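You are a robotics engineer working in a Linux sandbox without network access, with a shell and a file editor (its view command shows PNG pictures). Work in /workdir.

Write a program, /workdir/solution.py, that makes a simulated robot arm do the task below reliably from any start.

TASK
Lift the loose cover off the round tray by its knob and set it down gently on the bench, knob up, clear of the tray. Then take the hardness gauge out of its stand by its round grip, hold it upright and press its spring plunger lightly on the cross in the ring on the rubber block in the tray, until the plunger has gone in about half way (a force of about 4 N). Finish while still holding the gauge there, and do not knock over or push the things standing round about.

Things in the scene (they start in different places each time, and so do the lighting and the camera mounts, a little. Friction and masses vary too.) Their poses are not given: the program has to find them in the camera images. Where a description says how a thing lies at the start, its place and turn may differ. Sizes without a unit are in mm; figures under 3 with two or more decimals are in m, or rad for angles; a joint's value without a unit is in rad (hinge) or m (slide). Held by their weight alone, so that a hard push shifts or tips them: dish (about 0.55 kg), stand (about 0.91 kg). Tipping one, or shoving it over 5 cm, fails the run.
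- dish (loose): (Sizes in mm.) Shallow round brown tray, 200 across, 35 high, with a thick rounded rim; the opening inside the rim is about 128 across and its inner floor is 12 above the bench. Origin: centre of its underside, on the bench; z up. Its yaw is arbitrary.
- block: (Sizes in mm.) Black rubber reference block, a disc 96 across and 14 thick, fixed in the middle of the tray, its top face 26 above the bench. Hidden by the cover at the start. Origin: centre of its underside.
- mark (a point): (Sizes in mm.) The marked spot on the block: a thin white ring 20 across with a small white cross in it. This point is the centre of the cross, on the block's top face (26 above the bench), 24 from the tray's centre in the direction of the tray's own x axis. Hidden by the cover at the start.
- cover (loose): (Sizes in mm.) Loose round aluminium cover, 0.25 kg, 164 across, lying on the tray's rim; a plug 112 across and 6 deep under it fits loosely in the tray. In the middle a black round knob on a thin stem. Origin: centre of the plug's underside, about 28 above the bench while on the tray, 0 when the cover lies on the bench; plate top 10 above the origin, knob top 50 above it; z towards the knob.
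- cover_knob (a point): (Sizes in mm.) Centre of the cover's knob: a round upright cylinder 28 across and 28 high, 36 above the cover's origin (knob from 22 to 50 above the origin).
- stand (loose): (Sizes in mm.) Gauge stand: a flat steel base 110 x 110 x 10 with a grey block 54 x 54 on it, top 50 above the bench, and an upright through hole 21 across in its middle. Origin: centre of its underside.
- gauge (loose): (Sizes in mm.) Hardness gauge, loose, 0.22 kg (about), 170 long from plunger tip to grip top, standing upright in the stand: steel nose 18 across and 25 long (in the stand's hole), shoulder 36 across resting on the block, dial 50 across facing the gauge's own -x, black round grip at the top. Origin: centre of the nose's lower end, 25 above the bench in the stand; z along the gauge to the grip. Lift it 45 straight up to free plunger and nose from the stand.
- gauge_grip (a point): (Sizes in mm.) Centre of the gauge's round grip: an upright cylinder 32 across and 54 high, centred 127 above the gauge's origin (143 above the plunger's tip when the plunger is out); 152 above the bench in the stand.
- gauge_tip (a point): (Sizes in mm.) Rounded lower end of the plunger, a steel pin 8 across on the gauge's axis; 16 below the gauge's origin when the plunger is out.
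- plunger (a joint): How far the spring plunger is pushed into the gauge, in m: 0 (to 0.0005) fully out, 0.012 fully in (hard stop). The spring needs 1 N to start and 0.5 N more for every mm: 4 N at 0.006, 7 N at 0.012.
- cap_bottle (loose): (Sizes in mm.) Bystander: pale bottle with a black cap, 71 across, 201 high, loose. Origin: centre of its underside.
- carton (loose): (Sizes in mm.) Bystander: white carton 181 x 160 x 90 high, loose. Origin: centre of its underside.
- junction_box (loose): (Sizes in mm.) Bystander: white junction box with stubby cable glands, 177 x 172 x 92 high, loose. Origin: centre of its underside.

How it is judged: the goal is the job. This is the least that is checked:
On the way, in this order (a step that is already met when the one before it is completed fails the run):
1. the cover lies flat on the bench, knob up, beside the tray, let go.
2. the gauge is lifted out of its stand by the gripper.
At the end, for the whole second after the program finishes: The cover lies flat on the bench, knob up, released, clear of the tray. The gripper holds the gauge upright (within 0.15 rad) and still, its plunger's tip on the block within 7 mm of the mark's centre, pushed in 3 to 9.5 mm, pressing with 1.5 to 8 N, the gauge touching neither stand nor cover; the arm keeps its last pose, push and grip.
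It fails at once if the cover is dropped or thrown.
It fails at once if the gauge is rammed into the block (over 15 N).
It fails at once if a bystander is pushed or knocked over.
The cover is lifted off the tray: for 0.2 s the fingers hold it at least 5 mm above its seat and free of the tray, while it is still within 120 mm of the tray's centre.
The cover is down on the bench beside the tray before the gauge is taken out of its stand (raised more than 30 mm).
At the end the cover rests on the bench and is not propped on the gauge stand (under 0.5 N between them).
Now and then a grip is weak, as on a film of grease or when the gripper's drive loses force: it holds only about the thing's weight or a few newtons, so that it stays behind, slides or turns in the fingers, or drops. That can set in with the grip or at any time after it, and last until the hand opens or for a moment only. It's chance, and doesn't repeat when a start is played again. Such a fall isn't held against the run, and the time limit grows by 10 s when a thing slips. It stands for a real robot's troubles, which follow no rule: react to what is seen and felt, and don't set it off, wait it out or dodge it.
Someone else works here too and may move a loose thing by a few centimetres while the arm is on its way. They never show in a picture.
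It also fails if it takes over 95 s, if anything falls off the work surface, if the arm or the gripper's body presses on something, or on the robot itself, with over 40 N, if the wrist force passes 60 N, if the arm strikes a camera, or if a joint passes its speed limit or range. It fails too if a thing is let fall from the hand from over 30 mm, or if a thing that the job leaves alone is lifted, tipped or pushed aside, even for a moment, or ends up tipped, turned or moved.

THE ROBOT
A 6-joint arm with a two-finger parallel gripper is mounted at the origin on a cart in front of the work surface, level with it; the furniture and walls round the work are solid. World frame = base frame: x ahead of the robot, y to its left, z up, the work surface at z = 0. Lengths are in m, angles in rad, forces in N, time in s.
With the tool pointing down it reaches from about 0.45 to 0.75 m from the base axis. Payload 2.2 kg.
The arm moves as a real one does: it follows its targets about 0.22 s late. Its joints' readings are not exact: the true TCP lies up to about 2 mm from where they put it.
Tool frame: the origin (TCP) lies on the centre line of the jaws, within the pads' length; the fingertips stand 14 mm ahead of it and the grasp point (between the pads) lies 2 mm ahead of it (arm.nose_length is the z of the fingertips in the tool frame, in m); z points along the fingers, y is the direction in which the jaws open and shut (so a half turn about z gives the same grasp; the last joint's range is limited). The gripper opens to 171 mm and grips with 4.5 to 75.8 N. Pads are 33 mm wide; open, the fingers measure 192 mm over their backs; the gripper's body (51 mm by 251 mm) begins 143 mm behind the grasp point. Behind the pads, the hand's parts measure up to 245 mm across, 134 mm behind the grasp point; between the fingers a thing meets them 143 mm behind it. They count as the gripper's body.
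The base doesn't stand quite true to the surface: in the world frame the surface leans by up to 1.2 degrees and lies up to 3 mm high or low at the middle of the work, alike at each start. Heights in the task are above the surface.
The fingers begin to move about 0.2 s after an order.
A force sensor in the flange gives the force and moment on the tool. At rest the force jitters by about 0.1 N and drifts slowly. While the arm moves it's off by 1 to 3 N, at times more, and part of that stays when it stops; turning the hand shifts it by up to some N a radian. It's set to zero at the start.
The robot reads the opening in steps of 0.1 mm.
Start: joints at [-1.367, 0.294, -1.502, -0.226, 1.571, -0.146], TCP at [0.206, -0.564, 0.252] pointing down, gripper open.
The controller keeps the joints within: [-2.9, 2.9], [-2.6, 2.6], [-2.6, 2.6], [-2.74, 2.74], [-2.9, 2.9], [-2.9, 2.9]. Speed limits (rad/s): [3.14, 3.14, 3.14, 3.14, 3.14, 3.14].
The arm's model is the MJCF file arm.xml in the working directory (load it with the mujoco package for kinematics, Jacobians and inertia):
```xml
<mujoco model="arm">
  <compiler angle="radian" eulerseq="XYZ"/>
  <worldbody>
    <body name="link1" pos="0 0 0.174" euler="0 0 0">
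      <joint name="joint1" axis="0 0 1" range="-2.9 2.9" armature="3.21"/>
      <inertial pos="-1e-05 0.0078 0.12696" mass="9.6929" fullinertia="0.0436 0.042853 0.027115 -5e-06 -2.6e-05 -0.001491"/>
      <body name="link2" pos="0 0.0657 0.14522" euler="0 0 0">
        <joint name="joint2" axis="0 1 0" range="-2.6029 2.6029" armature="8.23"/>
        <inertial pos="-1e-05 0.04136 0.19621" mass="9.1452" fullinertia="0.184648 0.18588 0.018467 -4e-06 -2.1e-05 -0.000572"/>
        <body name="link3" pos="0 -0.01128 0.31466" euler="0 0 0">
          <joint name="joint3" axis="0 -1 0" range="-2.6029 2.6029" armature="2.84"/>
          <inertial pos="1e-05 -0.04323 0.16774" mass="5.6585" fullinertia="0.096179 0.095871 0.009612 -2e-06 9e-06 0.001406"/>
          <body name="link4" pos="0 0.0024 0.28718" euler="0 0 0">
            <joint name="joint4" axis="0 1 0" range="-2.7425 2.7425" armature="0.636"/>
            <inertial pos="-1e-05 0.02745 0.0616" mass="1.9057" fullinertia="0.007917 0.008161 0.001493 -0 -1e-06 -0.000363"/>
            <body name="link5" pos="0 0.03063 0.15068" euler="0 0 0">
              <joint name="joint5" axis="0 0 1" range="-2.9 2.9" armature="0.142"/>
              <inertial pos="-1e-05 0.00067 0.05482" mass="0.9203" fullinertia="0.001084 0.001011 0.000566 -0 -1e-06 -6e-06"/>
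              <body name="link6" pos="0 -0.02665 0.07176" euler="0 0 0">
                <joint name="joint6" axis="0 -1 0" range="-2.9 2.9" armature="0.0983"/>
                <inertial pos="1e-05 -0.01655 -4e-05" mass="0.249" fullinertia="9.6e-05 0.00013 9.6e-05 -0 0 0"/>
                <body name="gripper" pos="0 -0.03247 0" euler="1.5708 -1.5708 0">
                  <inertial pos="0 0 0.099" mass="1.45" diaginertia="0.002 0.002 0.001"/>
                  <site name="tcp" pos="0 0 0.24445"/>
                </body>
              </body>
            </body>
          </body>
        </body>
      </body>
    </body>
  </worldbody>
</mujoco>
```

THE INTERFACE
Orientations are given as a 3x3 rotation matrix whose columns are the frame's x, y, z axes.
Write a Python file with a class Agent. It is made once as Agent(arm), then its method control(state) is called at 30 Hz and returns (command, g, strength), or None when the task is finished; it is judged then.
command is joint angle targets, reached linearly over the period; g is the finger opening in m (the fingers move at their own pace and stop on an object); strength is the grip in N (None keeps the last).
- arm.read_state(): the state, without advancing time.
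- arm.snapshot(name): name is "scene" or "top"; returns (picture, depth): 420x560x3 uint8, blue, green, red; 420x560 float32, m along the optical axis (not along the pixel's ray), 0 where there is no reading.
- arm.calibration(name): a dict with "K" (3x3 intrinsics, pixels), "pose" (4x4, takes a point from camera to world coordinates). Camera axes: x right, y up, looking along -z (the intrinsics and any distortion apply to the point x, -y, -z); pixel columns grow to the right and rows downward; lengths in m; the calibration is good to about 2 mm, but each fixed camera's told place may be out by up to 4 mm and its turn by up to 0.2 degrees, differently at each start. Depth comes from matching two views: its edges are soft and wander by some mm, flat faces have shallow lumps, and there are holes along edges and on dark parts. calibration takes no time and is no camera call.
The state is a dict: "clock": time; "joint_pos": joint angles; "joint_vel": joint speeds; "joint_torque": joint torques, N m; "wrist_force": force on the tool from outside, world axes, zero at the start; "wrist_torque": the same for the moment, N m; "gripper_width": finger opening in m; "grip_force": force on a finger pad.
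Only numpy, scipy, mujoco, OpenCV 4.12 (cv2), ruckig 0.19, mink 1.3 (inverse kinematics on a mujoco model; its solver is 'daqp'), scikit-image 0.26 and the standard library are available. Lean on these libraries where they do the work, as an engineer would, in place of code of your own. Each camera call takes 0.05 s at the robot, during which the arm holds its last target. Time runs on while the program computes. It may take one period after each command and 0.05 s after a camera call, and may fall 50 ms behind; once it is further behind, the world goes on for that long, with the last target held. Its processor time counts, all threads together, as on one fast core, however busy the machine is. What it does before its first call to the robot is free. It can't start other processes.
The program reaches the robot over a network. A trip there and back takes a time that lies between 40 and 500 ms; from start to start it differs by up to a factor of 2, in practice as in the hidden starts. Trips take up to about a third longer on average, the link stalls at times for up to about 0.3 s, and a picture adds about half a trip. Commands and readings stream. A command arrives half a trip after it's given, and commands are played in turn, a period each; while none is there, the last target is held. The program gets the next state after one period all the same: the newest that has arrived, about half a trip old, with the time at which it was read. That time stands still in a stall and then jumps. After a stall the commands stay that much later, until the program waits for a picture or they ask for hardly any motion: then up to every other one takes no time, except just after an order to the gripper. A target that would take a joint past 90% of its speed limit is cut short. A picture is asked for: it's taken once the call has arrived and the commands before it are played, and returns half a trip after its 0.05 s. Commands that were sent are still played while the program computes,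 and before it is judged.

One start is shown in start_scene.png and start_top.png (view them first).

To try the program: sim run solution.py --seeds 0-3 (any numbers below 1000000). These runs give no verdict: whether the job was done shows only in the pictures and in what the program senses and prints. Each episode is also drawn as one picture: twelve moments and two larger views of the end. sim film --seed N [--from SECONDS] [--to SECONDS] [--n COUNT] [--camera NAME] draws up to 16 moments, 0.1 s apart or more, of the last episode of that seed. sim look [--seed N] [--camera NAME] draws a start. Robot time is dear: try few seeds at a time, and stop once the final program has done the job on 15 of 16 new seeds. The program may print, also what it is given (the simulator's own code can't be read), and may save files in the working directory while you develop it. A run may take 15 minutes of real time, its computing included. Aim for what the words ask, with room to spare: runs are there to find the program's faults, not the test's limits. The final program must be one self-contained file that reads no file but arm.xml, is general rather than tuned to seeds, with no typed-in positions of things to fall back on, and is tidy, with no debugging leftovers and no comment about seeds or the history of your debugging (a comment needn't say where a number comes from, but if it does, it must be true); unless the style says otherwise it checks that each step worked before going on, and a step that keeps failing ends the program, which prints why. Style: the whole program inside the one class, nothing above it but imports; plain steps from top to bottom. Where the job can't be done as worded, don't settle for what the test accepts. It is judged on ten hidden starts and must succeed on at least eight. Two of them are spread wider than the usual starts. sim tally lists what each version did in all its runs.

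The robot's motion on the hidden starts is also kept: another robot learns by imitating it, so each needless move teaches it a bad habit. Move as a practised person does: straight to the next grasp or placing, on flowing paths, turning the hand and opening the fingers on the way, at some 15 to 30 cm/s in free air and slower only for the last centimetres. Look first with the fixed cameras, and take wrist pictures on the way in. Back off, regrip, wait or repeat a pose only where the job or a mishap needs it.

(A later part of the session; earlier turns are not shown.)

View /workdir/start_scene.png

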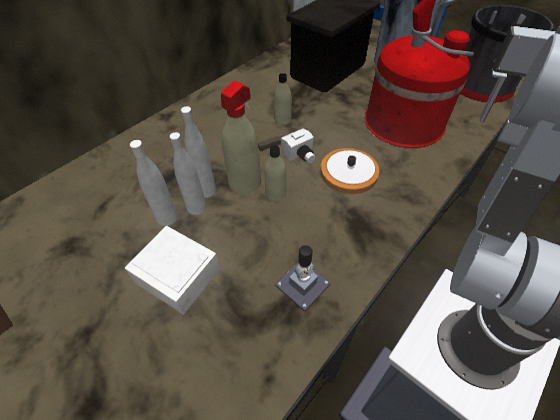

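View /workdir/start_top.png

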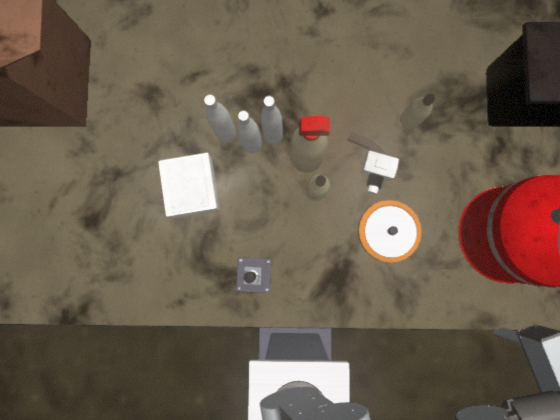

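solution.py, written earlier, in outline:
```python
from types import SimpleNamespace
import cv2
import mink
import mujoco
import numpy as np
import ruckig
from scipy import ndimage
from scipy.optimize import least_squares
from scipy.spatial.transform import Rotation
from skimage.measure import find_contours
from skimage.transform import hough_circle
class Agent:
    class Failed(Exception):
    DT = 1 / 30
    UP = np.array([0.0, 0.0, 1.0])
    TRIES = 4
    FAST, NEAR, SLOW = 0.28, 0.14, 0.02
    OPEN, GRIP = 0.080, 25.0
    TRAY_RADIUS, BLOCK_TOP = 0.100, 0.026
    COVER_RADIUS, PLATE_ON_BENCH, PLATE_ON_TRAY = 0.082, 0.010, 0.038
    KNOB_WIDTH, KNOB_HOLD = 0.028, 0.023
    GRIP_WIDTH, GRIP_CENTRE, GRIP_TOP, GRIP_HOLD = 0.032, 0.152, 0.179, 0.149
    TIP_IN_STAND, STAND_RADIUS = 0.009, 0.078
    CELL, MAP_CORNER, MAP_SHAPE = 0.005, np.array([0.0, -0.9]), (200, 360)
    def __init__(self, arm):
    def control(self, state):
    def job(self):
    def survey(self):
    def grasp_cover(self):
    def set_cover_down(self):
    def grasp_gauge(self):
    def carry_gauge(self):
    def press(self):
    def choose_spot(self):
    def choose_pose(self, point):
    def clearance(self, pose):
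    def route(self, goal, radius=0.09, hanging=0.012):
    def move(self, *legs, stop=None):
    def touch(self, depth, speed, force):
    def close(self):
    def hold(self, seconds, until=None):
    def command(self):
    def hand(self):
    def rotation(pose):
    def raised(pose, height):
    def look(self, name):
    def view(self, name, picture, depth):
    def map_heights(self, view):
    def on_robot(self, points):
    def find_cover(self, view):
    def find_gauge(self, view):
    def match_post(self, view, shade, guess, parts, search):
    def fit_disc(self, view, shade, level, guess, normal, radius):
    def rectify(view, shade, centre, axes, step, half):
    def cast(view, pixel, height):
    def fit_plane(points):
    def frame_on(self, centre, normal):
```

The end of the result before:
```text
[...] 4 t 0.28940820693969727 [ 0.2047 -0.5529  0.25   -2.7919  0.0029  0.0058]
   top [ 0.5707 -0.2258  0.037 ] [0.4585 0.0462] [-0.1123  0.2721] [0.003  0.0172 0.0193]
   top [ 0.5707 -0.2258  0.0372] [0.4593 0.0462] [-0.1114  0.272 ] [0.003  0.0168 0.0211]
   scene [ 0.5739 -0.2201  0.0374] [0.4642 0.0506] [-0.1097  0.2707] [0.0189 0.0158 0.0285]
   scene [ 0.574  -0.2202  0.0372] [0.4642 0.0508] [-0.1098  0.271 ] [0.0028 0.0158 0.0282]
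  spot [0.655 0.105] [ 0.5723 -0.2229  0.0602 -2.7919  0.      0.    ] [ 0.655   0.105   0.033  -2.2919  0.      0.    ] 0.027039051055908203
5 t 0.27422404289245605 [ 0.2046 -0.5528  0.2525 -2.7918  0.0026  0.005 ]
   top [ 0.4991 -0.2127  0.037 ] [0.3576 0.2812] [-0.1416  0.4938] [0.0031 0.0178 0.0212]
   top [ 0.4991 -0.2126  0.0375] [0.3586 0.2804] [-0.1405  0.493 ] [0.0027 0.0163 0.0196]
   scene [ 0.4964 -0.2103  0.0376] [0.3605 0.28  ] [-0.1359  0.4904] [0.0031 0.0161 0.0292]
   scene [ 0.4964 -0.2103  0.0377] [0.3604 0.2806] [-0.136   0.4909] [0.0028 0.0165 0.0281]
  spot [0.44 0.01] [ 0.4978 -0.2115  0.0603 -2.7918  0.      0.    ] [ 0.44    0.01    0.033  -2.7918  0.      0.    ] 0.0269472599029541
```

```bash
cd /workdir; mkdir -p logs; cat > devtail.py <<'E'

import pickle as _p, os as _o, time as _t
_Base = Agent
class _Tap:
    def __init__(s, arm, ag): s.a=arm; s.ag=ag; s.nose_length=arm.nose_length
    def calibration(s,n):
        c=s.a.calibration(n); s.ag.L['cal'][n]={k:np.array(v) for k,v in c.items()}; return c
    def read_state(s): return s.a.read_state()
    def snapshot(s,n):
        r=s.a.snapshot(n); s.ag.L['pics'].append((n,r,s.a.read_state(),len(s.ag.L['rows']))); return r
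class Agent(_Base):
    def __init__(s, arm):
        s.L={'cal':{},'pics':[],'rows':[]}
        super().__init__(_Tap(arm,s))
    def control(s, st):
        r=super().control(st)
        g=s.steps; names=[]
        while g is not None and hasattr(g,'gi_code'):
            names.append(g.gi_code.co_name); g=g.gi_yieldfrom
        if hasattr(s,'pose'): s.L['rows'].append((st,s.pose.copy(),s.hand(),s.opening,'/'.join(names[1:])))
        if r is None or st['clock']>93:
            s.L['vars']={k:v for k,v in vars(s).items() if isinstance(v,(np.ndarray,float,SimpleNamespace,dict)) and k!='L'}
            f='logs/r%03d.pkl'%len(_o.listdir('logs')); _p.dump(s.L,open(f,'wb')); print('log',f)
            return None
        return r
E
cat > dev.sh <<'E'
#!/bin/bash
cat solution.py devtail.py $EXTRA > dev.py; sim run dev.py "$@"
E
chmod +x dev.sh; ./dev.sh --seeds 1 --film; ./dev.sh --seeds 5
```

```text
seed 1: ran (21.35 s, 0.24 s of it while the program computed)
  peaks (forces smoothed over 0.04 s; joint_speed as a share of its limit): {'wrist_N': 8.44, 'joint_speed': 0.36}
  printed:
    log logs/r000.pkl
seed 1 drawn, picture: /workdir/pics/film_7_1.png
1 run
seed 5: ran (19.37 s, 0.19 s of it while the program computed)
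  peaks (forces smoothed over 0.04 s; joint_speed as a share of its limit): {'wrist_N': 9.92, 'joint_speed': 0.31}
  printed:
    log logs/r001.pkl
seed 5 drawn, picture: /workdir/pics/film_8_5.png
1 run
```

View /workdir/pics/film_7_1.png

```bash
cd /workdir; cat > lg.py <<'E'
import pickle,numpy as np,sys,cv2
from solution import Agent
np.set_printoptions(precision=4,suppress=True,linewidth=200)
def load(k):
    L=pickle.load(open('logs/r%03d.pkl'%k,'rb'));a=Agent(None)
    for n,v in L['vars'].items(): setattr(a,n,v)
    return L,a
def table(L,t0=0,t1=99,n=1):
    for st,p,h,o,name in L['rows'][::n]:
        if t0<=st['clock']<=t1: print('%5.2f z %.4f %.4f dxy %5.1f %5.1f F %5.2f %5.2f %5.2f T %.3f %.3f w %.4f gf %4.1f %s'%(st['clock'],p[2],h[2],*(h-p)[:2]*1e3,*st['wrist_force'],*st['wrist_torque'][:2],st['gripper_width'],st['grip_force'],name))
if __name__=='__main__':
    L,a=load(int(sys.argv[1]));table(L,float(sys.argv[2]),float(sys.argv[3]),int(sys.argv[4]))
E
python lg.py 0 0 99 3
python -c "
from lg import *
rows=[]
for k in (0,1):
  L,a=load(k);row=[]
  for n,(im,dep),st,i in L['pics'][2:]:
    v=a.view(n,im,dep);a.state=st
    if n=='top' : p=np.r_[a.tray,.03]
    else: p=np.r_[a.hand()[:2],.06]
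    u=np.linalg.solve(v.to_ray,p-v.eye);u=(u[:2]/u[2]).astype(int)
    row.append(cv2.resize(im[u[1]-60:u[1]+45,u[0]-42:u[0]+42],None,fx=5,fy=5,interpolation=0))
  rows.append(np.hstack(row))
cv2.imwrite('m0.png',np.vstack(rows))"
```

View /workdir/m0.png

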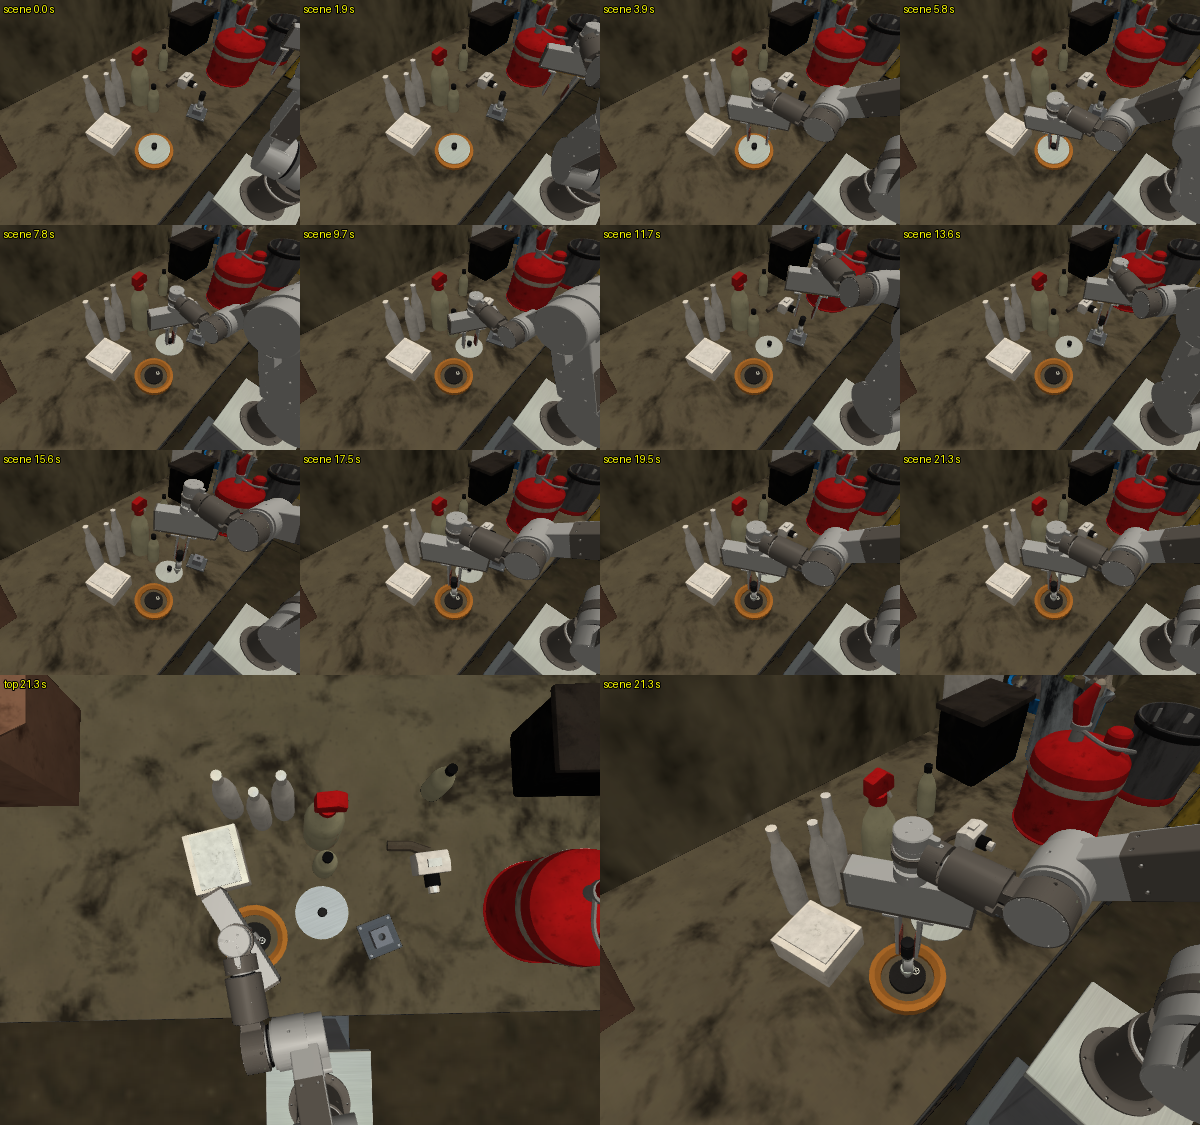

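```text
 0.00 z 0.2569 0.2569 dxy  -0.0  -0.0 F  0.00  0.00  0.00 T 0.006 0.004 w 0.1714 gf  0.0 grasp_cover/move
 0.58 z 0.2565 0.2569 dxy  -0.7  -1.8 F  0.22  0.59 -0.09 T 0.002 -0.002 w 0.1714 gf  0.0 grasp_cover/move
 0.68 z 0.2551 0.2569 dxy  -3.8  -9.6 F  0.12  0.39  0.16 T -0.007 -0.008 w 0.1714 gf  0.0 grasp_cover/move
 0.78 z 0.2521 0.2553 dxy -10.4 -24.6 F -0.05  0.67 -1.19 T -0.013 0.006 w 0.1713 gf  0.0 grasp_cover/move
 0.88 z 0.2479 0.2525 dxy -19.0 -43.8 F -0.81 -0.16 -0.71 T -0.073 0.046 w 0.1616 gf  0.0 grasp_cover/move
 0.96 z 0.2432 0.2521 dxy -27.0 -64.6 F  0.06 -0.75 -0.90 T -0.115 0.057 w 0.1525 gf  0.0 grasp_cover/move
 1.08 z 0.2384 0.2502 dxy -30.4 -74.1 F -1.43 -0.79  1.19 T -0.120 0.039 w 0.1368 gf  0.0 grasp_cover/move
 1.18 z 0.2337 0.2465 dxy -32.3 -79.4 F -1.71 -0.47 -0.67 T -0.070 0.016 w 0.1241 gf  0.0 grasp_cover/move
 1.27 z 0.2289 0.2432 dxy -33.7 -83.8 F  0.66  1.10  1.12 T -0.030 0.002 w 0.1124 gf  0.0 grasp_cover/move
 1.38 z 0.2242 0.2388 dxy -33.0 -82.8 F  1.93  1.37  1.17 T 0.008 -0.011 w 0.0986 gf  0.0 grasp_cover/move
 1.47 z 0.2194 0.2353 dxy -35.2 -88.2 F  0.88  1.12 -1.33 T -0.025 0.011 w 0.0881 gf  0.0 grasp_cover/move
 1.58 z 0.2147 0.2302 dxy -33.8 -85.0 F -0.27  1.74 -1.65 T -0.017 -0.002 w 0.0807 gf  0.0 grasp_cover/move
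 1.68 z 0.2099 0.2262 dxy -35.1 -88.1 F -0.92  1.51  0.23 T 0.040 -0.041 w 0.0801 gf  0.0 grasp_cover/move
 1.77 z 0.2052 0.2220 dxy -36.0 -90.5 F -1.02  0.80 -0.16 T -0.016 -0.009 w 0.0800 gf  0.0 grasp_cover/move
 1.88 z 0.2004 0.2171 dxy -35.5 -89.4 F -0.33  1.46  2.23 T -0.024 -0.005 w 0.0800 gf  0.0 grasp_cover/move
 1.98 z 0.1957 0.2130 dxy -36.5 -92.0 F  0.29  1.17  0.61 T -0.009 -0.000 w 0.0800 gf  0.0 grasp_cover/move
 2.08 z 0.1909 0.2083 dxy -36.5 -92.2 F  1.64  0.67 -0.23 T -0.006 0.007 w 0.0800 gf  0.0 grasp_cover/move
 2.18 z 0.1862 0.2033 dxy -35.7 -90.3 F  1.58  1.48 -0.56 T -0.009 0.005 w 0.0800 gf  0.0 grasp_cover/move
 2.27 z 0.1814 0.1989 dxy -36.5 -92.5 F  2.16  0.97  1.54 T -0.011 0.002 w 0.0800 gf  0.0 grasp_cover/move
 2.38 z 0.1766 0.1938 dxy -35.6 -90.6 F  0.79  1.61  0.76 T 0.016 0.003 w 0.0800 gf  0.0 grasp_cover/move
 2.46 z 0.1719 0.1903 dxy -38.2 -97.1 F  0.13 -0.02 -0.38 T 0.007 0.001 w 0.0800 gf  0.0 grasp_cover/move
 2.58 z 0.1671 0.1848 dxy -36.5 -93.0 F  0.82  2.47 -0.82 T -0.001 -0.012 w 0.0800 gf  0.0 grasp_cover/move
 2.68 z 0.1624 0.1803 dxy -35.4 -91.2 F  0.60 -0.89  1.38 T -0.006 -0.005 w 0.0800 gf  0.0 grasp_cover/move
 2.78 z 0.1576 0.1756 dxy -35.4 -91.3 F  0.47  1.45  2.46 T 0.004 0.012 w 0.0800 gf  0.0 grasp_cover/move
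 2.88 z 0.1529 0.1710 dxy -35.4 -91.5 F -0.52  1.25  0.51 T -0.003 0.007 w 0.0800 gf  0.0 grasp_cover/move
 2.98 z 0.1481 0.1660 dxy -36.9 -93.5 F -1.15  0.74 -0.51 T 0.004 0.012 w 0.0800 gf  0.0 grasp_cover/move
 3.08 z 0.1434 0.1606 dxy -36.5 -91.4 F -0.11  0.35 -1.46 T -0.002 0.004 w 0.0800 gf  0.0 grasp_cover/move
 3.18 z 0.1386 0.1560 dxy -36.4 -91.6 F  0.43  0.33 -0.33 T -0.004 -0.001 w 0.0800 gf  0.0 grasp_cover/move
 3.28 z 0.1339 0.1512 dxy -36.5 -91.8 F  1.54  1.51 -0.83 T -0.009 -0.003 w 0.0800 gf  0.0 grasp_cover/move
 3.38 z 0.1291 0.1465 dxy -36.5 -91.8 F  0.26 -1.36 -0.36 T -0.016 0.005 w 0.0800 gf  0.0 grasp_cover/move
 3.48 z 0.1249 0.1417 dxy -35.5 -89.0 F  1.88  0.93 -1.10 T 0.001 -0.002 w 0.0800 gf  0.0 grasp_cover/move
 3.58 z 0.1220 0.1373 dxy -32.5 -81.5 F  0.40  0.95 -1.07 T -0.016 -0.005 w 0.0800 gf  0.0 grasp_cover/move
 3.67 z 0.1205 0.1328 dxy -26.4 -66.0 F -0.02  1.41 -0.99 T 0.009 -0.015 w 0.0800 gf  0.0 grasp_cover/move
 3.78 z 0.1202 0.1273 dxy -16.6 -40.4 F  2.22  2.93  0.41 T 0.079 -0.049 w 0.0800 gf  0.0 grasp_cover/move
 4.08 z 0.1199 0.1203 dxy  -2.9  -4.7 F  0.98  2.50 -0.76 T 0.071 -0.023 w 0.0800 gf  0.0 grasp_cover/move
 4.18 z 0.1163 0.1205 dxy  -1.4  -1.9 F  1.04  1.00 -0.08 T 0.020 -0.012 w 0.0800 gf  0.0 grasp_cover/move
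 4.28 z 0.1060 0.1205 dxy  -1.1  -0.6 F  0.68  1.19 -0.29 T 0.007 -0.001 w 0.0800 gf  0.0 grasp_cover/move
 4.36 z 0.0923 0.1202 dxy  -1.2   0.4 F  0.58  1.26  0.26 T 0.012 0.016 w 0.0800 gf  0.0 grasp_cover/move
 4.48 z 0.0784 0.1169 dxy   0.4   1.4 F  1.11  0.95  1.90 T 0.008 -0.024 w 0.0800 gf  0.0 grasp_cover/move
 4.58 z 0.0665 0.1069 dxy  -0.4   1.6 F  1.26  0.35  1.82 T -0.017 0.015 w 0.0800 gf  0.0 grasp_cover/move
 4.67 z 0.0609 0.0963 dxy  -0.9   1.6 F  1.71  0.74 -0.44 T 0.000 0.014 w 0.0800 gf  0.0 grasp_cover/move
 4.77 z 0.0601 0.0832 dxy  -0.6   1.3 F  1.43  1.05  0.71 T -0.006 -0.001 w 0.0800 gf  0.0 grasp_cover/move
 4.88 z 0.0601 0.0703 dxy  -1.0   0.6 F  1.78  0.93  0.16 T -0.019 -0.008 w 0.0800 gf  0.0 grasp_cover/close/hold
 4.97 z 0.0601 0.0635 dxy  -1.1   0.2 F  0.84  0.32 -0.41 T -0.016 0.011 w 0.0800 gf  0.0 grasp_cover/close/hold
 5.08 z 0.0601 0.0618 dxy  -0.1   0.3 F  0.69  1.26  0.13 T -0.013 -0.005 w 0.0800 gf  0.0 grasp_cover/close/hold
 5.18 z 0.0601 0.0616 dxy   0.6   0.3 F  1.08  1.63  1.29 T -0.015 -0.011 w 0.0749 gf  0.0 grasp_cover/close/hold
 5.28 z 0.0601 0.0612 dxy   0.5   0.2 F  1.45  1.66  0.93 T -0.011 -0.007 w 0.0642 gf  0.0 grasp_cover/close/hold
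 5.38 z 0.0601 0.0608 dxy   0.4   0.1 F  0.96  1.50  0.55 T -0.018 -0.004 w 0.0516 gf  0.0 grasp_cover/close/hold
 5.48 z 0.0601 0.0605 dxy   0.2   0.1 F  0.98  1.62  0.87 T -0.017 -0.007 w 0.0379 gf  0.0 grasp_cover/close/hold
 5.58 z 0.0601 0.0601 dxy  -0.1  -0.2 F  0.53  1.27  1.06 T -0.036 0.166 w 0.0275 gf 25.0 grasp_cover/close/hold
 5.67 z 0.0601 0.0601 dxy  -0.1  -0.2 F -1.08  0.42  1.91 T -0.126 0.426 w 0.0275 gf 25.0 grasp_cover/close/hold
 5.78 z 0.0601 0.0601 dxy  -0.1  -0.2 F -0.94  0.36  2.26 T -0.174 0.461 w 0.0275 gf 25.0 grasp_cover/close/hold
 5.88 z 0.0609 0.0601 dxy  -0.1  -0.2 F -1.33  0.27  2.62 T -0.209 0.496 w 0.0275 gf 25.0 set_cover_down/move
 5.98 z 0.0667 0.0601 dxy  -0.1  -0.2 F -1.58  0.03  2.98 T -0.261 0.529 w 0.0275 gf 25.0 set_cover_down/move
 6.07 z 0.0779 0.0601 dxy  -0.1  -0.2 F -1.49  0.09  2.85 T -0.272 0.535 w 0.0275 gf 25.0 set_cover_down/move
 6.17 z 0.0900 0.0602 dxy  -0.8   0.2 F  1.73  1.03 -0.92 T -0.010 -0.394 w 0.0275 gf 25.0 set_cover_down/move
 6.28 z 0.0981 0.0634 dxy  -4.7   4.4 F -0.03  1.31 -5.78 T -0.046 0.100 w 0.0275 gf 25.0 set_cover_down/move
 6.38 z 0.1001 0.0728 dxy  -7.7  16.8 F -0.21  1.86 -4.35 T 0.007 -0.003 w 0.0275 gf 25.0 set_cover_down/move
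 6.48 z 0.1001 0.0856 dxy -12.8  36.7 F  1.58  1.29 -4.06 T 0.072 0.010 w 0.0275 gf 25.0 set_cover_down/move
 6.58 z 0.1001 0.0941 dxy -19.7  58.2 F  0.01  2.99 -1.71 T 0.171 0.057 w 0.0275 gf 25.0 set_cover_down/move
 6.68 z 0.1001 0.0980 dxy -25.2  74.1 F -1.01  1.68 -2.77 T 0.174 0.067 w 0.0275 gf 25.0 set_cover_down/move
 6.77 z 0.1001 0.0989 dxy -30.0  86.6 F  0.67  2.46 -2.45 T 0.137 0.033 w 0.0275 gf 25.0 set_cover_down/move
 6.88 z 0.1001 0.1003 dxy -29.9  87.5 F  2.24  2.79 -3.67 T 0.091 -0.003 w 0.0275 gf 25.0 set_cover_down/move
 6.98 z 0.1001 0.1006 dxy -29.9  88.0 F  1.03  2.01 -3.23 T 0.006 -0.000 w 0.0275 gf 25.0 set_cover_down/move
 7.08 z 0.0999 0.1004 dxy -28.0  82.1 F  1.43  3.31 -2.54 T -0.001 0.002 w 0.0275 gf 25.0 set_cover_down/move
 7.18 z 0.0968 0.1004 dxy -22.9  67.6 F  0.26  3.93 -4.73 T -0.029 -0.011 w 0.0275 gf 25.0 set_cover_down/move
 7.28 z 0.0870 0.1003 dxy -16.4  48.7 F  2.99  0.76 -4.06 T -0.101 -0.056 w 0.0275 gf 25.0 set_cover_down/move
 7.38 z 0.0734 0.0999 dxy  -8.8  26.2 F  1.12  1.39 -2.74 T -0.187 -0.054 w 0.0275 gf 25.0 set_cover_down/move
 7.47 z 0.0594 0.0979 dxy  -4.5  14.0 F  3.28  1.37 -0.63 T -0.195 -0.067 w 0.0275 gf 25.0 set_cover_down/move
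 7.56 z 0.0475 0.0916 dxy  -1.9   6.1 F  2.06  2.01 -2.30 T -0.146 -0.045 w 0.0275 gf 25.0 set_cover_down/move
 7.68 z 0.0418 0.0778 dxy   0.1   2.0 F  2.59  1.63 -1.61 T -0.059 -0.048 w 0.0275 gf 25.0 set_cover_down/move
 7.78 z 0.0410 0.0644 dxy  -0.1   0.9 F  1.99  2.02 -2.02 T -0.031 -0.021 w 0.0275 gf 25.0 set_cover_down/move
 7.88 z 0.0405 0.0523 dxy  -0.8   0.6 F  2.66  3.71 -4.44 T -0.015 -0.020 w 0.0275 gf 25.0 set_cover_down/touch/move
 7.98 z 0.0397 0.0450 dxy  -1.1   0.6 F  2.52  3.35 -2.89 T -0.014 0.005 w 0.0275 gf 25.0 set_cover_down/touch/move
 8.08 z 0.0389 0.0430 dxy   0.0   0.3 F  2.13  3.96 -2.46 T -0.016 -0.031 w 0.0275 gf 25.0 set_cover_down/touch/move
 8.18 z 0.0381 0.0424 dxy   0.8   0.1 F  2.86  3.87 -2.30 T -0.012 -0.034 w 0.0275 gf 25.0 set_cover_down/touch/move
 8.27 z 0.0373 0.0414 dxy   0.6   0.0 F  1.70  3.94 -2.87 T -0.010 -0.010 w 0.0275 gf 25.0 set_cover_down/touch/move
 8.38 z 0.0365 0.0399 dxy   0.3   0.1 F  1.94  3.37 -1.98 T -0.007 -0.002 w 0.0275 gf 25.0 set_cover_down/touch/move
 8.48 z 0.0357 0.0388 dxy   0.3   0.0 F  2.27  3.90 -2.94 T -0.005 -0.012 w 0.0275 gf 25.0 set_cover_down/touch/move
 8.58 z 0.0349 0.0378 dxy   0.2   0.0 F  2.01  3.91 -2.87 T -0.006 -0.011 w 0.0275 gf 25.0 set_cover_down/touch/move
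 8.68 z 0.0341 0.0369 dxy   0.1   0.1 F  1.98  3.71 -2.89 T -0.008 -0.014 w 0.0275 gf 25.0 set_cover_down/touch/move
 8.78 z 0.0333 0.0361 dxy   0.1  -0.0 F  2.21  4.13 -2.94 T 0.001 -0.011 w 0.0275 gf 25.0 set_cover_down/touch/move
 8.87 z 0.0325 0.0354 dxy   0.1  -0.0 F  1.60  3.73 -2.23 T -0.001 -0.017 w 0.0275 gf 25.0 set_cover_down/touch/move
 8.97 z 0.0317 0.0347 dxy   0.2  -0.1 F  1.15  3.88 -1.47 T -0.010 0.184 w 0.0275 gf 25.0 set_cover_down/touch/move
 9.08 z 0.0312 0.0343 dxy   0.6  -0.3 F  1.44  3.65  1.21 T -0.029 0.466 w 0.0275 gf 24.9 set_cover_down/hold
 9.18 z 0.0312 0.0339 dxy   1.0  -0.4 F  0.79  4.04  5.27 T -0.042 0.807 w 0.0275 gf 24.9 set_cover_down/hold
 9.28 z 0.0312 0.0336 dxy   1.5  -0.5 F  0.40  4.84  7.34 T -0.063 0.861 w 0.0275 gf 25.0 set_cover_down/hold
 9.38 z 0.0312 0.0334 dxy   1.8  -0.6 F -0.41  4.49  9.51 T -0.063 1.055 w 0.0275 gf 25.0 set_cover_down/hold
 9.47 z 0.0312 0.0314 dxy   0.1  -0.2 F  2.16  3.37 -0.52 T 0.019 0.040 w 0.0353 gf  0.0 set_cover_down/hold
 9.58 z 0.0312 0.0313 dxy   0.1  -0.2 F  2.56  3.74  0.88 T -0.017 -0.019 w 0.0485 gf  0.0 grasp_gauge/move
 9.68 z 0.0332 0.0312 dxy   0.0  -0.1 F  2.93  3.96  0.58 T 0.019 -0.008 w 0.0600 gf  0.0 grasp_gauge/move
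 9.78 z 0.0416 0.0312 dxy   0.0  -0.2 F  2.57  3.51  0.89 T -0.001 -0.010 w 0.0737 gf  0.0 grasp_gauge/move
 9.88 z 0.0590 0.0312 dxy  -0.0  -0.2 F  2.59  3.52  0.96 T 0.003 -0.039 w 0.0792 gf  0.0 grasp_gauge/move
 9.97 z 0.0839 0.0317 dxy  -1.5   0.1 F  1.92  3.51 -1.62 T 0.016 0.003 w 0.0799 gf  0.0 grasp_gauge/move
10.07 z 0.1118 0.0380 dxy  -2.5   0.4 F  3.35  3.39 -1.39 T 0.003 0.012 w 0.0800 gf  0.0 grasp_gauge/move
10.18 z 0.1398 0.0527 dxy  -1.9   0.6 F  3.14  4.61 -0.38 T 0.022 -0.017 w 0.0800 gf  0.0 grasp_gauge/move
10.28 z 0.1673 0.0739 dxy  -1.0   1.0 F  2.99  1.51  0.18 T 0.005 -0.000 w 0.0800 gf  0.0 grasp_gauge/move
10.38 z 0.1905 0.1019 dxy   2.1   5.2 F  2.94  3.38  0.04 T 0.010 -0.009 w 0.0800 gf  0.0 grasp_gauge/move
10.47 z 0.2054 0.1269 dxy   8.0  17.0 F  3.82  3.12 -0.50 T 0.025 -0.013 w 0.0800 gf  0.0 grasp_gauge/move
10.58 z 0.2117 0.1563 dxy  17.2  35.8 F  3.22  5.46 -0.29 T 0.081 -0.024 w 0.0800 gf  0.0 grasp_gauge/move
10.68 z 0.2127 0.1804 dxy  27.1  56.1 F  1.93  2.96  1.62 T 0.119 -0.048 w 0.0800 gf  0.0 grasp_gauge/move
10.78 z 0.2127 0.1977 dxy  34.1  71.4 F  3.63  7.37  0.79 T 0.136 -0.055 w 0.0800 gf  0.0 grasp_gauge/move
10.88 z 0.2127 0.2070 dxy  38.8  81.6 F  2.16  4.29  1.28 T 0.121 -0.043 w 0.0800 gf  0.0 grasp_gauge/move
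10.98 z 0.2127 0.2119 dxy  39.3  82.5 F  2.76  2.69  2.02 T 0.052 -0.015 w 0.0800 gf  0.0 grasp_gauge/move
11.08 z 0.2127 0.2130 dxy  36.4  77.5 F -0.66  2.15  2.49 T 0.022 0.005 w 0.0800 gf  0.0 grasp_gauge/move
11.17 z 0.2127 0.2134 dxy  31.8  67.7 F  1.49  2.04  0.42 T -0.023 -0.005 w 0.0800 gf  0.0 grasp_gauge/move
11.28 z 0.2124 0.2134 dxy  21.1  45.6 F  1.70  2.63  0.39 T -0.069 0.035 w 0.0800 gf  0.0 grasp_gauge/move
11.38 z 0.2102 0.2135 dxy  11.9  26.2 F  1.65  1.44  0.90 T -0.107 0.052 w 0.0800 gf  0.0 grasp_gauge/move
11.47 z 0.2090 0.2135 dxy   5.6  12.7 F  1.66 -0.36 -1.11 T -0.114 0.069 w 0.0800 gf  0.0 grasp_gauge/move
11.93 z 0.2088 0.2094 dxy   0.3   0.8 F  1.33  0.60  0.16 T -0.008 -0.005 w 0.0800 gf  0.0 grasp_gauge/move
12.03 z 0.2052 0.2092 dxy  -0.2   0.9 F  1.56  0.51  0.13 T -0.003 0.002 w 0.0800 gf  0.0 grasp_gauge/move
12.13 z 0.1950 0.2091 dxy  -1.4   1.9 F  1.06  0.67  0.08 T -0.006 0.009 w 0.0800 gf  0.0 grasp_gauge/move
12.23 z 0.1815 0.2086 dxy  -2.5   3.2 F  0.60  1.65  0.99 T 0.003 0.007 w 0.0800 gf  0.0 grasp_gauge/move
12.32 z 0.1677 0.2057 dxy  -3.1   4.1 F  1.64  0.41  1.20 T -0.004 0.011 w 0.0800 gf  0.0 grasp_gauge/move
12.43 z 0.1557 0.1961 dxy  -3.6   4.5 F  0.68 -0.01  2.10 T -0.013 0.013 w 0.0800 gf  0.0 grasp_gauge/move
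12.53 z 0.1499 0.1848 dxy  -3.6   4.1 F  0.37  1.35  1.72 T 0.002 0.005 w 0.0800 gf  0.0 grasp_gauge/move
12.63 z 0.1490 0.1707 dxy  -2.5   2.7 F  0.82  1.34  1.67 T -0.016 -0.011 w 0.0800 gf  0.0 grasp_gauge/move
12.73 z 0.1490 0.1589 dxy  -2.0   1.7 F  0.75  0.30  0.99 T -0.023 -0.015 w 0.0800 gf  0.0 grasp_gauge/close/hold
12.83 z 0.1490 0.1519 dxy  -1.7   1.2 F  1.83  0.92 -0.75 T -0.015 0.002 w 0.0800 gf  0.0 grasp_gauge/close/hold
12.93 z 0.1490 0.1505 dxy  -0.4   0.3 F  1.81  1.54  0.25 T -0.005 -0.016 w 0.0800 gf  0.0 grasp_gauge/close/hold
13.03 z 0.1490 0.1504 dxy   0.3  -0.1 F  1.22  0.83  0.82 T -0.010 -0.005 w 0.0773 gf  0.0 grasp_gauge/close/hold
13.12 z 0.1490 0.1500 dxy   0.3  -0.1 F  1.33  1.20  0.64 T -0.006 0.000 w 0.0673 gf  0.0 grasp_gauge/close/hold
13.23 z 0.1490 0.1496 dxy   0.2  -0.1 F  1.03  0.88  0.61 T -0.015 0.005 w 0.0538 gf  0.0 grasp_gauge/close/hold
13.33 z 0.1490 0.1494 dxy   0.2  -0.0 F  1.21  1.18  0.58 T -0.008 -0.004 w 0.0411 gf  0.0 grasp_gauge/close/hold
13.43 z 0.1490 0.1492 dxy   0.1  -0.1 F  1.64  1.89  1.01 T 0.083 -0.144 w 0.0316 gf 24.8 grasp_gauge/close/hold
13.53 z 0.1490 0.1492 dxy   0.1  -0.2 F  1.63  1.40  0.92 T 0.043 -0.117 w 0.0316 gf 24.8 grasp_gauge/close/hold
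13.63 z 0.1490 0.1493 dxy   0.1  -0.2 F  1.40  1.15  0.82 T 0.047 -0.076 w 0.0316 gf 24.8 grasp_gauge/close/hold
13.73 z 0.1492 0.1492 dxy   0.1  -0.1 F  1.40  1.47  1.37 T 0.047 -0.061 w 0.0316 gf 24.8 carry_gauge/move
13.82 z 0.1529 0.1492 dxy   0.1  -0.1 F  1.43  1.53  1.27 T 0.040 -0.043 w 0.0316 gf 24.8 carry_gauge/move
13.93 z 0.1632 0.1492 dxy   0.1  -0.2 F  1.33  1.58  1.64 T 0.033 -0.030 w 0.0316 gf 24.8 carry_gauge/move
14.03 z 0.1769 0.1492 dxy  -0.0  -0.0 F  2.54  0.87  1.29 T -0.157 -0.416 w 0.0316 gf 24.8 carry_gauge/move
14.12 z 0.1909 0.1500 dxy  -2.0   0.7 F  2.90 -0.46 -5.40 T -0.750 -0.695 w 0.0316 gf 24.8 carry_gauge/move
14.23 z 0.2049 0.1589 dxy  -1.9   1.0 F  0.49  0.69 -2.22 T -0.135 -0.026 w 0.0316 gf 24.8 carry_gauge/move
14.33 z 0.2187 0.1714 dxy  -1.1   0.5 F  0.50  0.86 -2.45 T -0.006 -0.045 w 0.0316 gf 24.8 carry_gauge/move
14.43 z 0.2295 0.1835 dxy  -0.9  -2.8 F  1.66  1.32 -3.91 T -0.005 -0.019 w 0.0316 gf 24.8 carry_gauge/move
14.53 z 0.2336 0.1984 dxy  -0.7 -13.6 F  0.78  2.16 -3.83 T -0.018 -0.015 w 0.0316 gf 24.8 carry_gauge/move
14.63 z 0.2340 0.2120 dxy  -0.5 -33.0 F  1.27  1.86 -2.61 T -0.030 -0.032 w 0.0316 gf 24.8 carry_gauge/move
14.73 z 0.2340 0.2233 dxy  -0.1 -56.6 F  0.49 -0.38 -1.65 T -0.191 -0.020 w 0.0316 gf 24.8 carry_gauge/move
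14.83 z 0.2340 0.2294 dxy  -0.0 -75.2 F  0.94 -0.11 -2.70 T -0.205 0.059 w 0.0316 gf 24.8 carry_gauge/move
14.93 z 0.2340 0.2322 dxy   0.6 -87.6 F  0.80 -1.27 -2.33 T -0.212 -0.027 w 0.0316 gf 24.8 carry_gauge/move
15.03 z 0.2340 0.2330 dxy   0.5 -90.5 F  1.34 -1.17 -3.03 T -0.084 0.007 w 0.0316 gf 24.8 carry_gauge/move
15.13 z 0.2340 0.2336 dxy   0.8 -92.4 F  0.89 -0.12 -2.99 T -0.037 -0.017 w 0.0316 gf 24.8 carry_gauge/move
15.22 z 0.2340 0.2339 dxy   0.9 -95.5 F  0.64  0.77 -4.64 T -0.013 -0.005 w 0.0316 gf 24.8 carry_gauge/move
15.33 z 0.2340 0.2341 dxy   0.9 -93.5 F  1.21 -0.12 -3.64 T -0.024 -0.000 w 0.0316 gf 24.8 carry_gauge/move
15.43 z 0.2340 0.2341 dxy   0.9 -96.0 F  1.35 -0.85 -0.81 T -0.027 -0.017 w 0.0316 gf 24.8 carry_gauge/move
15.52 z 0.2340 0.2342 dxy   0.9 -98.5 F  0.19  2.26 -2.14 T -0.007 0.001 w 0.0316 gf 24.8 carry_gauge/move
15.62 z 0.2340 0.2341 dxy   0.8 -96.3 F -0.46  1.04 -2.90 T -0.021 -0.045 w 0.0316 gf 24.8 carry_gauge/move
15.73 z 0.2340 0.2337 dxy  -0.0 -93.4 F  0.64  4.36 -4.90 T 0.232 0.015 w 0.0316 gf 24.8 carry_gauge/move
15.83 z 0.2340 0.2341 dxy  -0.0 -91.7 F  1.12 -0.75 -3.41 T -0.112 -0.021 w 0.0316 gf 24.8 carry_gauge/move
15.93 z 0.2325 0.2341 dxy  -0.1 -79.8 F  1.41  0.67 -1.50 T -0.082 -0.021 w 0.0316 gf 24.8 carry_gauge/move
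16.03 z 0.2254 0.2340 dxy  -0.2 -58.8 F -0.20  0.67 -2.99 T 0.054 -0.005 w 0.0316 gf 24.8 carry_gauge/move
16.13 z 0.2135 0.2338 dxy  -0.5 -35.8 F -0.92  1.19 -4.05 T 0.150 -0.013 w 0.0316 gf 24.8 carry_gauge/move
16.23 z 0.2019 0.2324 dxy  -1.0 -17.9 F  0.46  3.36 -2.66 T 0.171 0.028 w 0.0316 gf 24.8 carry_gauge/move
16.33 z 0.1952 0.2283 dxy  -0.2  -7.3 F  1.16  1.83 -1.48 T 0.142 0.011 w 0.0316 gf 24.8 carry_gauge/move
16.42 z 0.1940 0.2218 dxy   0.7  -3.4 F  1.17  1.61 -1.17 T 0.057 -0.085 w 0.0316 gf 24.8 carry_gauge/move
16.52 z 0.1940 0.2090 dxy  -0.5  -1.5 F  0.35  1.58 -4.05 T 0.011 0.006 w 0.0316 gf 24.8 carry_gauge/hold
16.62 z 0.1940 0.2001 dxy  -1.2  -0.9 F  0.84  1.50 -3.21 T -0.023 0.006 w 0.0316 gf 24.8 carry_gauge/hold
16.71 z 0.1940 0.1966 dxy  -0.8  -0.7 F  0.47  1.00 -3.21 T -0.039 0.000 w 0.0316 gf 24.8 carry_gauge/hold
16.83 z 0.1940 0.1956 dxy   0.3  -0.2 F  0.77  1.06 -2.99 T -0.022 -0.023 w 0.0316 gf 24.8 carry_gauge/hold
17.10 z 0.1938 0.1945 dxy   0.2  -0.0 F  0.60  1.15 -2.51 T -0.021 -0.001 w 0.0316 gf 24.8 press/touch/move
17.21 z 0.1919 0.1943 dxy   0.1   0.0 F  0.43  1.59 -2.43 T -0.027 -0.010 w 0.0316 gf 24.8 press/touch/move
17.30 z 0.1899 0.1942 dxy   0.1   0.0 F  0.39  1.33 -2.42 T -0.030 -0.002 w 0.0316 gf 24.8 press/touch/move
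17.40 z 0.1879 0.1937 dxy   0.2   0.1 F  0.83  0.89 -2.39 T -0.019 -0.017 w 0.0316 gf 24.8 press/touch/move
17.50 z 0.1859 0.1922 dxy   0.1   0.1 F  1.26  1.22 -2.75 T -0.021 -0.012 w 0.0316 gf 24.8 press/touch/move
17.59 z 0.1839 0.1904 dxy  -0.1  -0.0 F  1.08  1.72 -2.65 T -0.024 -0.010 w 0.0316 gf 24.8 press/touch/move
17.70 z 0.1819 0.1885 dxy  -0.0  -0.0 F  1.20  2.14 -3.35 T -0.006 -0.019 w 0.0316 gf 24.8 press/touch/move
17.81 z 0.1799 0.1867 dxy  -0.0  -0.0 F  0.91  1.85 -2.12 T -0.032 -0.007 w 0.0316 gf 24.8 press/touch/move
17.91 z 0.1779 0.1851 dxy   0.1   0.0 F  1.24  1.70 -2.35 T -0.026 -0.013 w 0.0316 gf 24.8 press/touch/move
18.01 z 0.1759 0.1831 dxy   0.0   0.0 F  0.49  1.49 -2.72 T -0.022 -0.003 w 0.0316 gf 24.8 press/touch/move
18.10 z 0.1739 0.1813 dxy   0.0   0.0 F  1.52  1.22 -2.55 T -0.024 -0.011 w 0.0316 gf 24.8 press/touch/move
18.20 z 0.1719 0.1793 dxy   0.0   0.0 F  1.63  0.63 -1.90 T -0.037 -0.015 w 0.0316 gf 24.8 press/touch/move
18.31 z 0.1699 0.1772 dxy   0.0  -0.0 F  1.44  0.62 -2.70 T -0.031 -0.009 w 0.0316 gf 24.8 press/touch/move
18.39 z 0.1679 0.1755 dxy   0.0  -0.0 F  1.52  0.93 -2.29 T -0.033 -0.014 w 0.0316 gf 24.8 press/touch/move
18.51 z 0.1659 0.1732 dxy   0.0   0.0 F  0.23  1.20 -2.46 T -0.016 0.000 w 0.0316 gf 24.8 press/touch/move
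18.61 z 0.1639 0.1712 dxy   0.0   0.0 F  1.18  1.54 -2.68 T -0.019 -0.001 w 0.0316 gf 24.8 press/touch/move
18.71 z 0.1619 0.1692 dxy   0.0  -0.0 F  1.38  0.24 -2.57 T -0.034 -0.011 w 0.0316 gf 24.8 press/touch/move
18.81 z 0.1599 0.1672 dxy   0.1  -0.0 F  1.48  1.02 -2.88 T -0.015 -0.014 w 0.0316 gf 24.8 press/touch/move
18.91 z 0.1579 0.1652 dxy   0.1  -0.0 F  1.42  0.17 -2.65 T -0.030 -0.011 w 0.0316 gf 24.8 press/touch/move
18.99 z 0.1573 0.1638 dxy   0.3   0.0 F  0.88  0.50 -0.87 T -0.064 0.137 w 0.0316 gf 24.9 press/hold
19.10 z 0.1573 0.1618 dxy   0.4   0.1 F  0.67  0.65 -0.38 T -0.078 0.216 w 0.0316 gf 24.9 press/hold
19.20 z 0.1573 0.1599 dxy   0.4   0.1 F  0.25  0.47  1.13 T -0.089 0.235 w 0.0316 gf 24.9 press/hold
19.31 z 0.1573 0.1585 dxy   0.4   0.1 F  1.39  0.51  1.24 T -0.063 0.212 w 0.0316 gf 24.9 press/hold
19.41 z 0.1573 0.1581 dxy   0.4   0.0 F  1.29  0.61  1.43 T -0.078 0.240 w 0.0316 gf 24.9 press/hold
19.51 z 0.1573 0.1579 dxy   0.4   0.1 F  1.31  0.54  1.68 T -0.066 0.197 w 0.0316 gf 24.9 press/hold
19.60 z 0.1573 0.1578 dxy   0.4   0.0 F  1.25  0.47  1.84 T -0.044 0.135 w 0.0316 gf 24.9 press/hold
19.70 z 0.1573 0.1577 dxy   0.3   0.1 F  1.20  0.36  1.87 T -0.031 0.072 w 0.0316 gf 24.9 press/hold
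```

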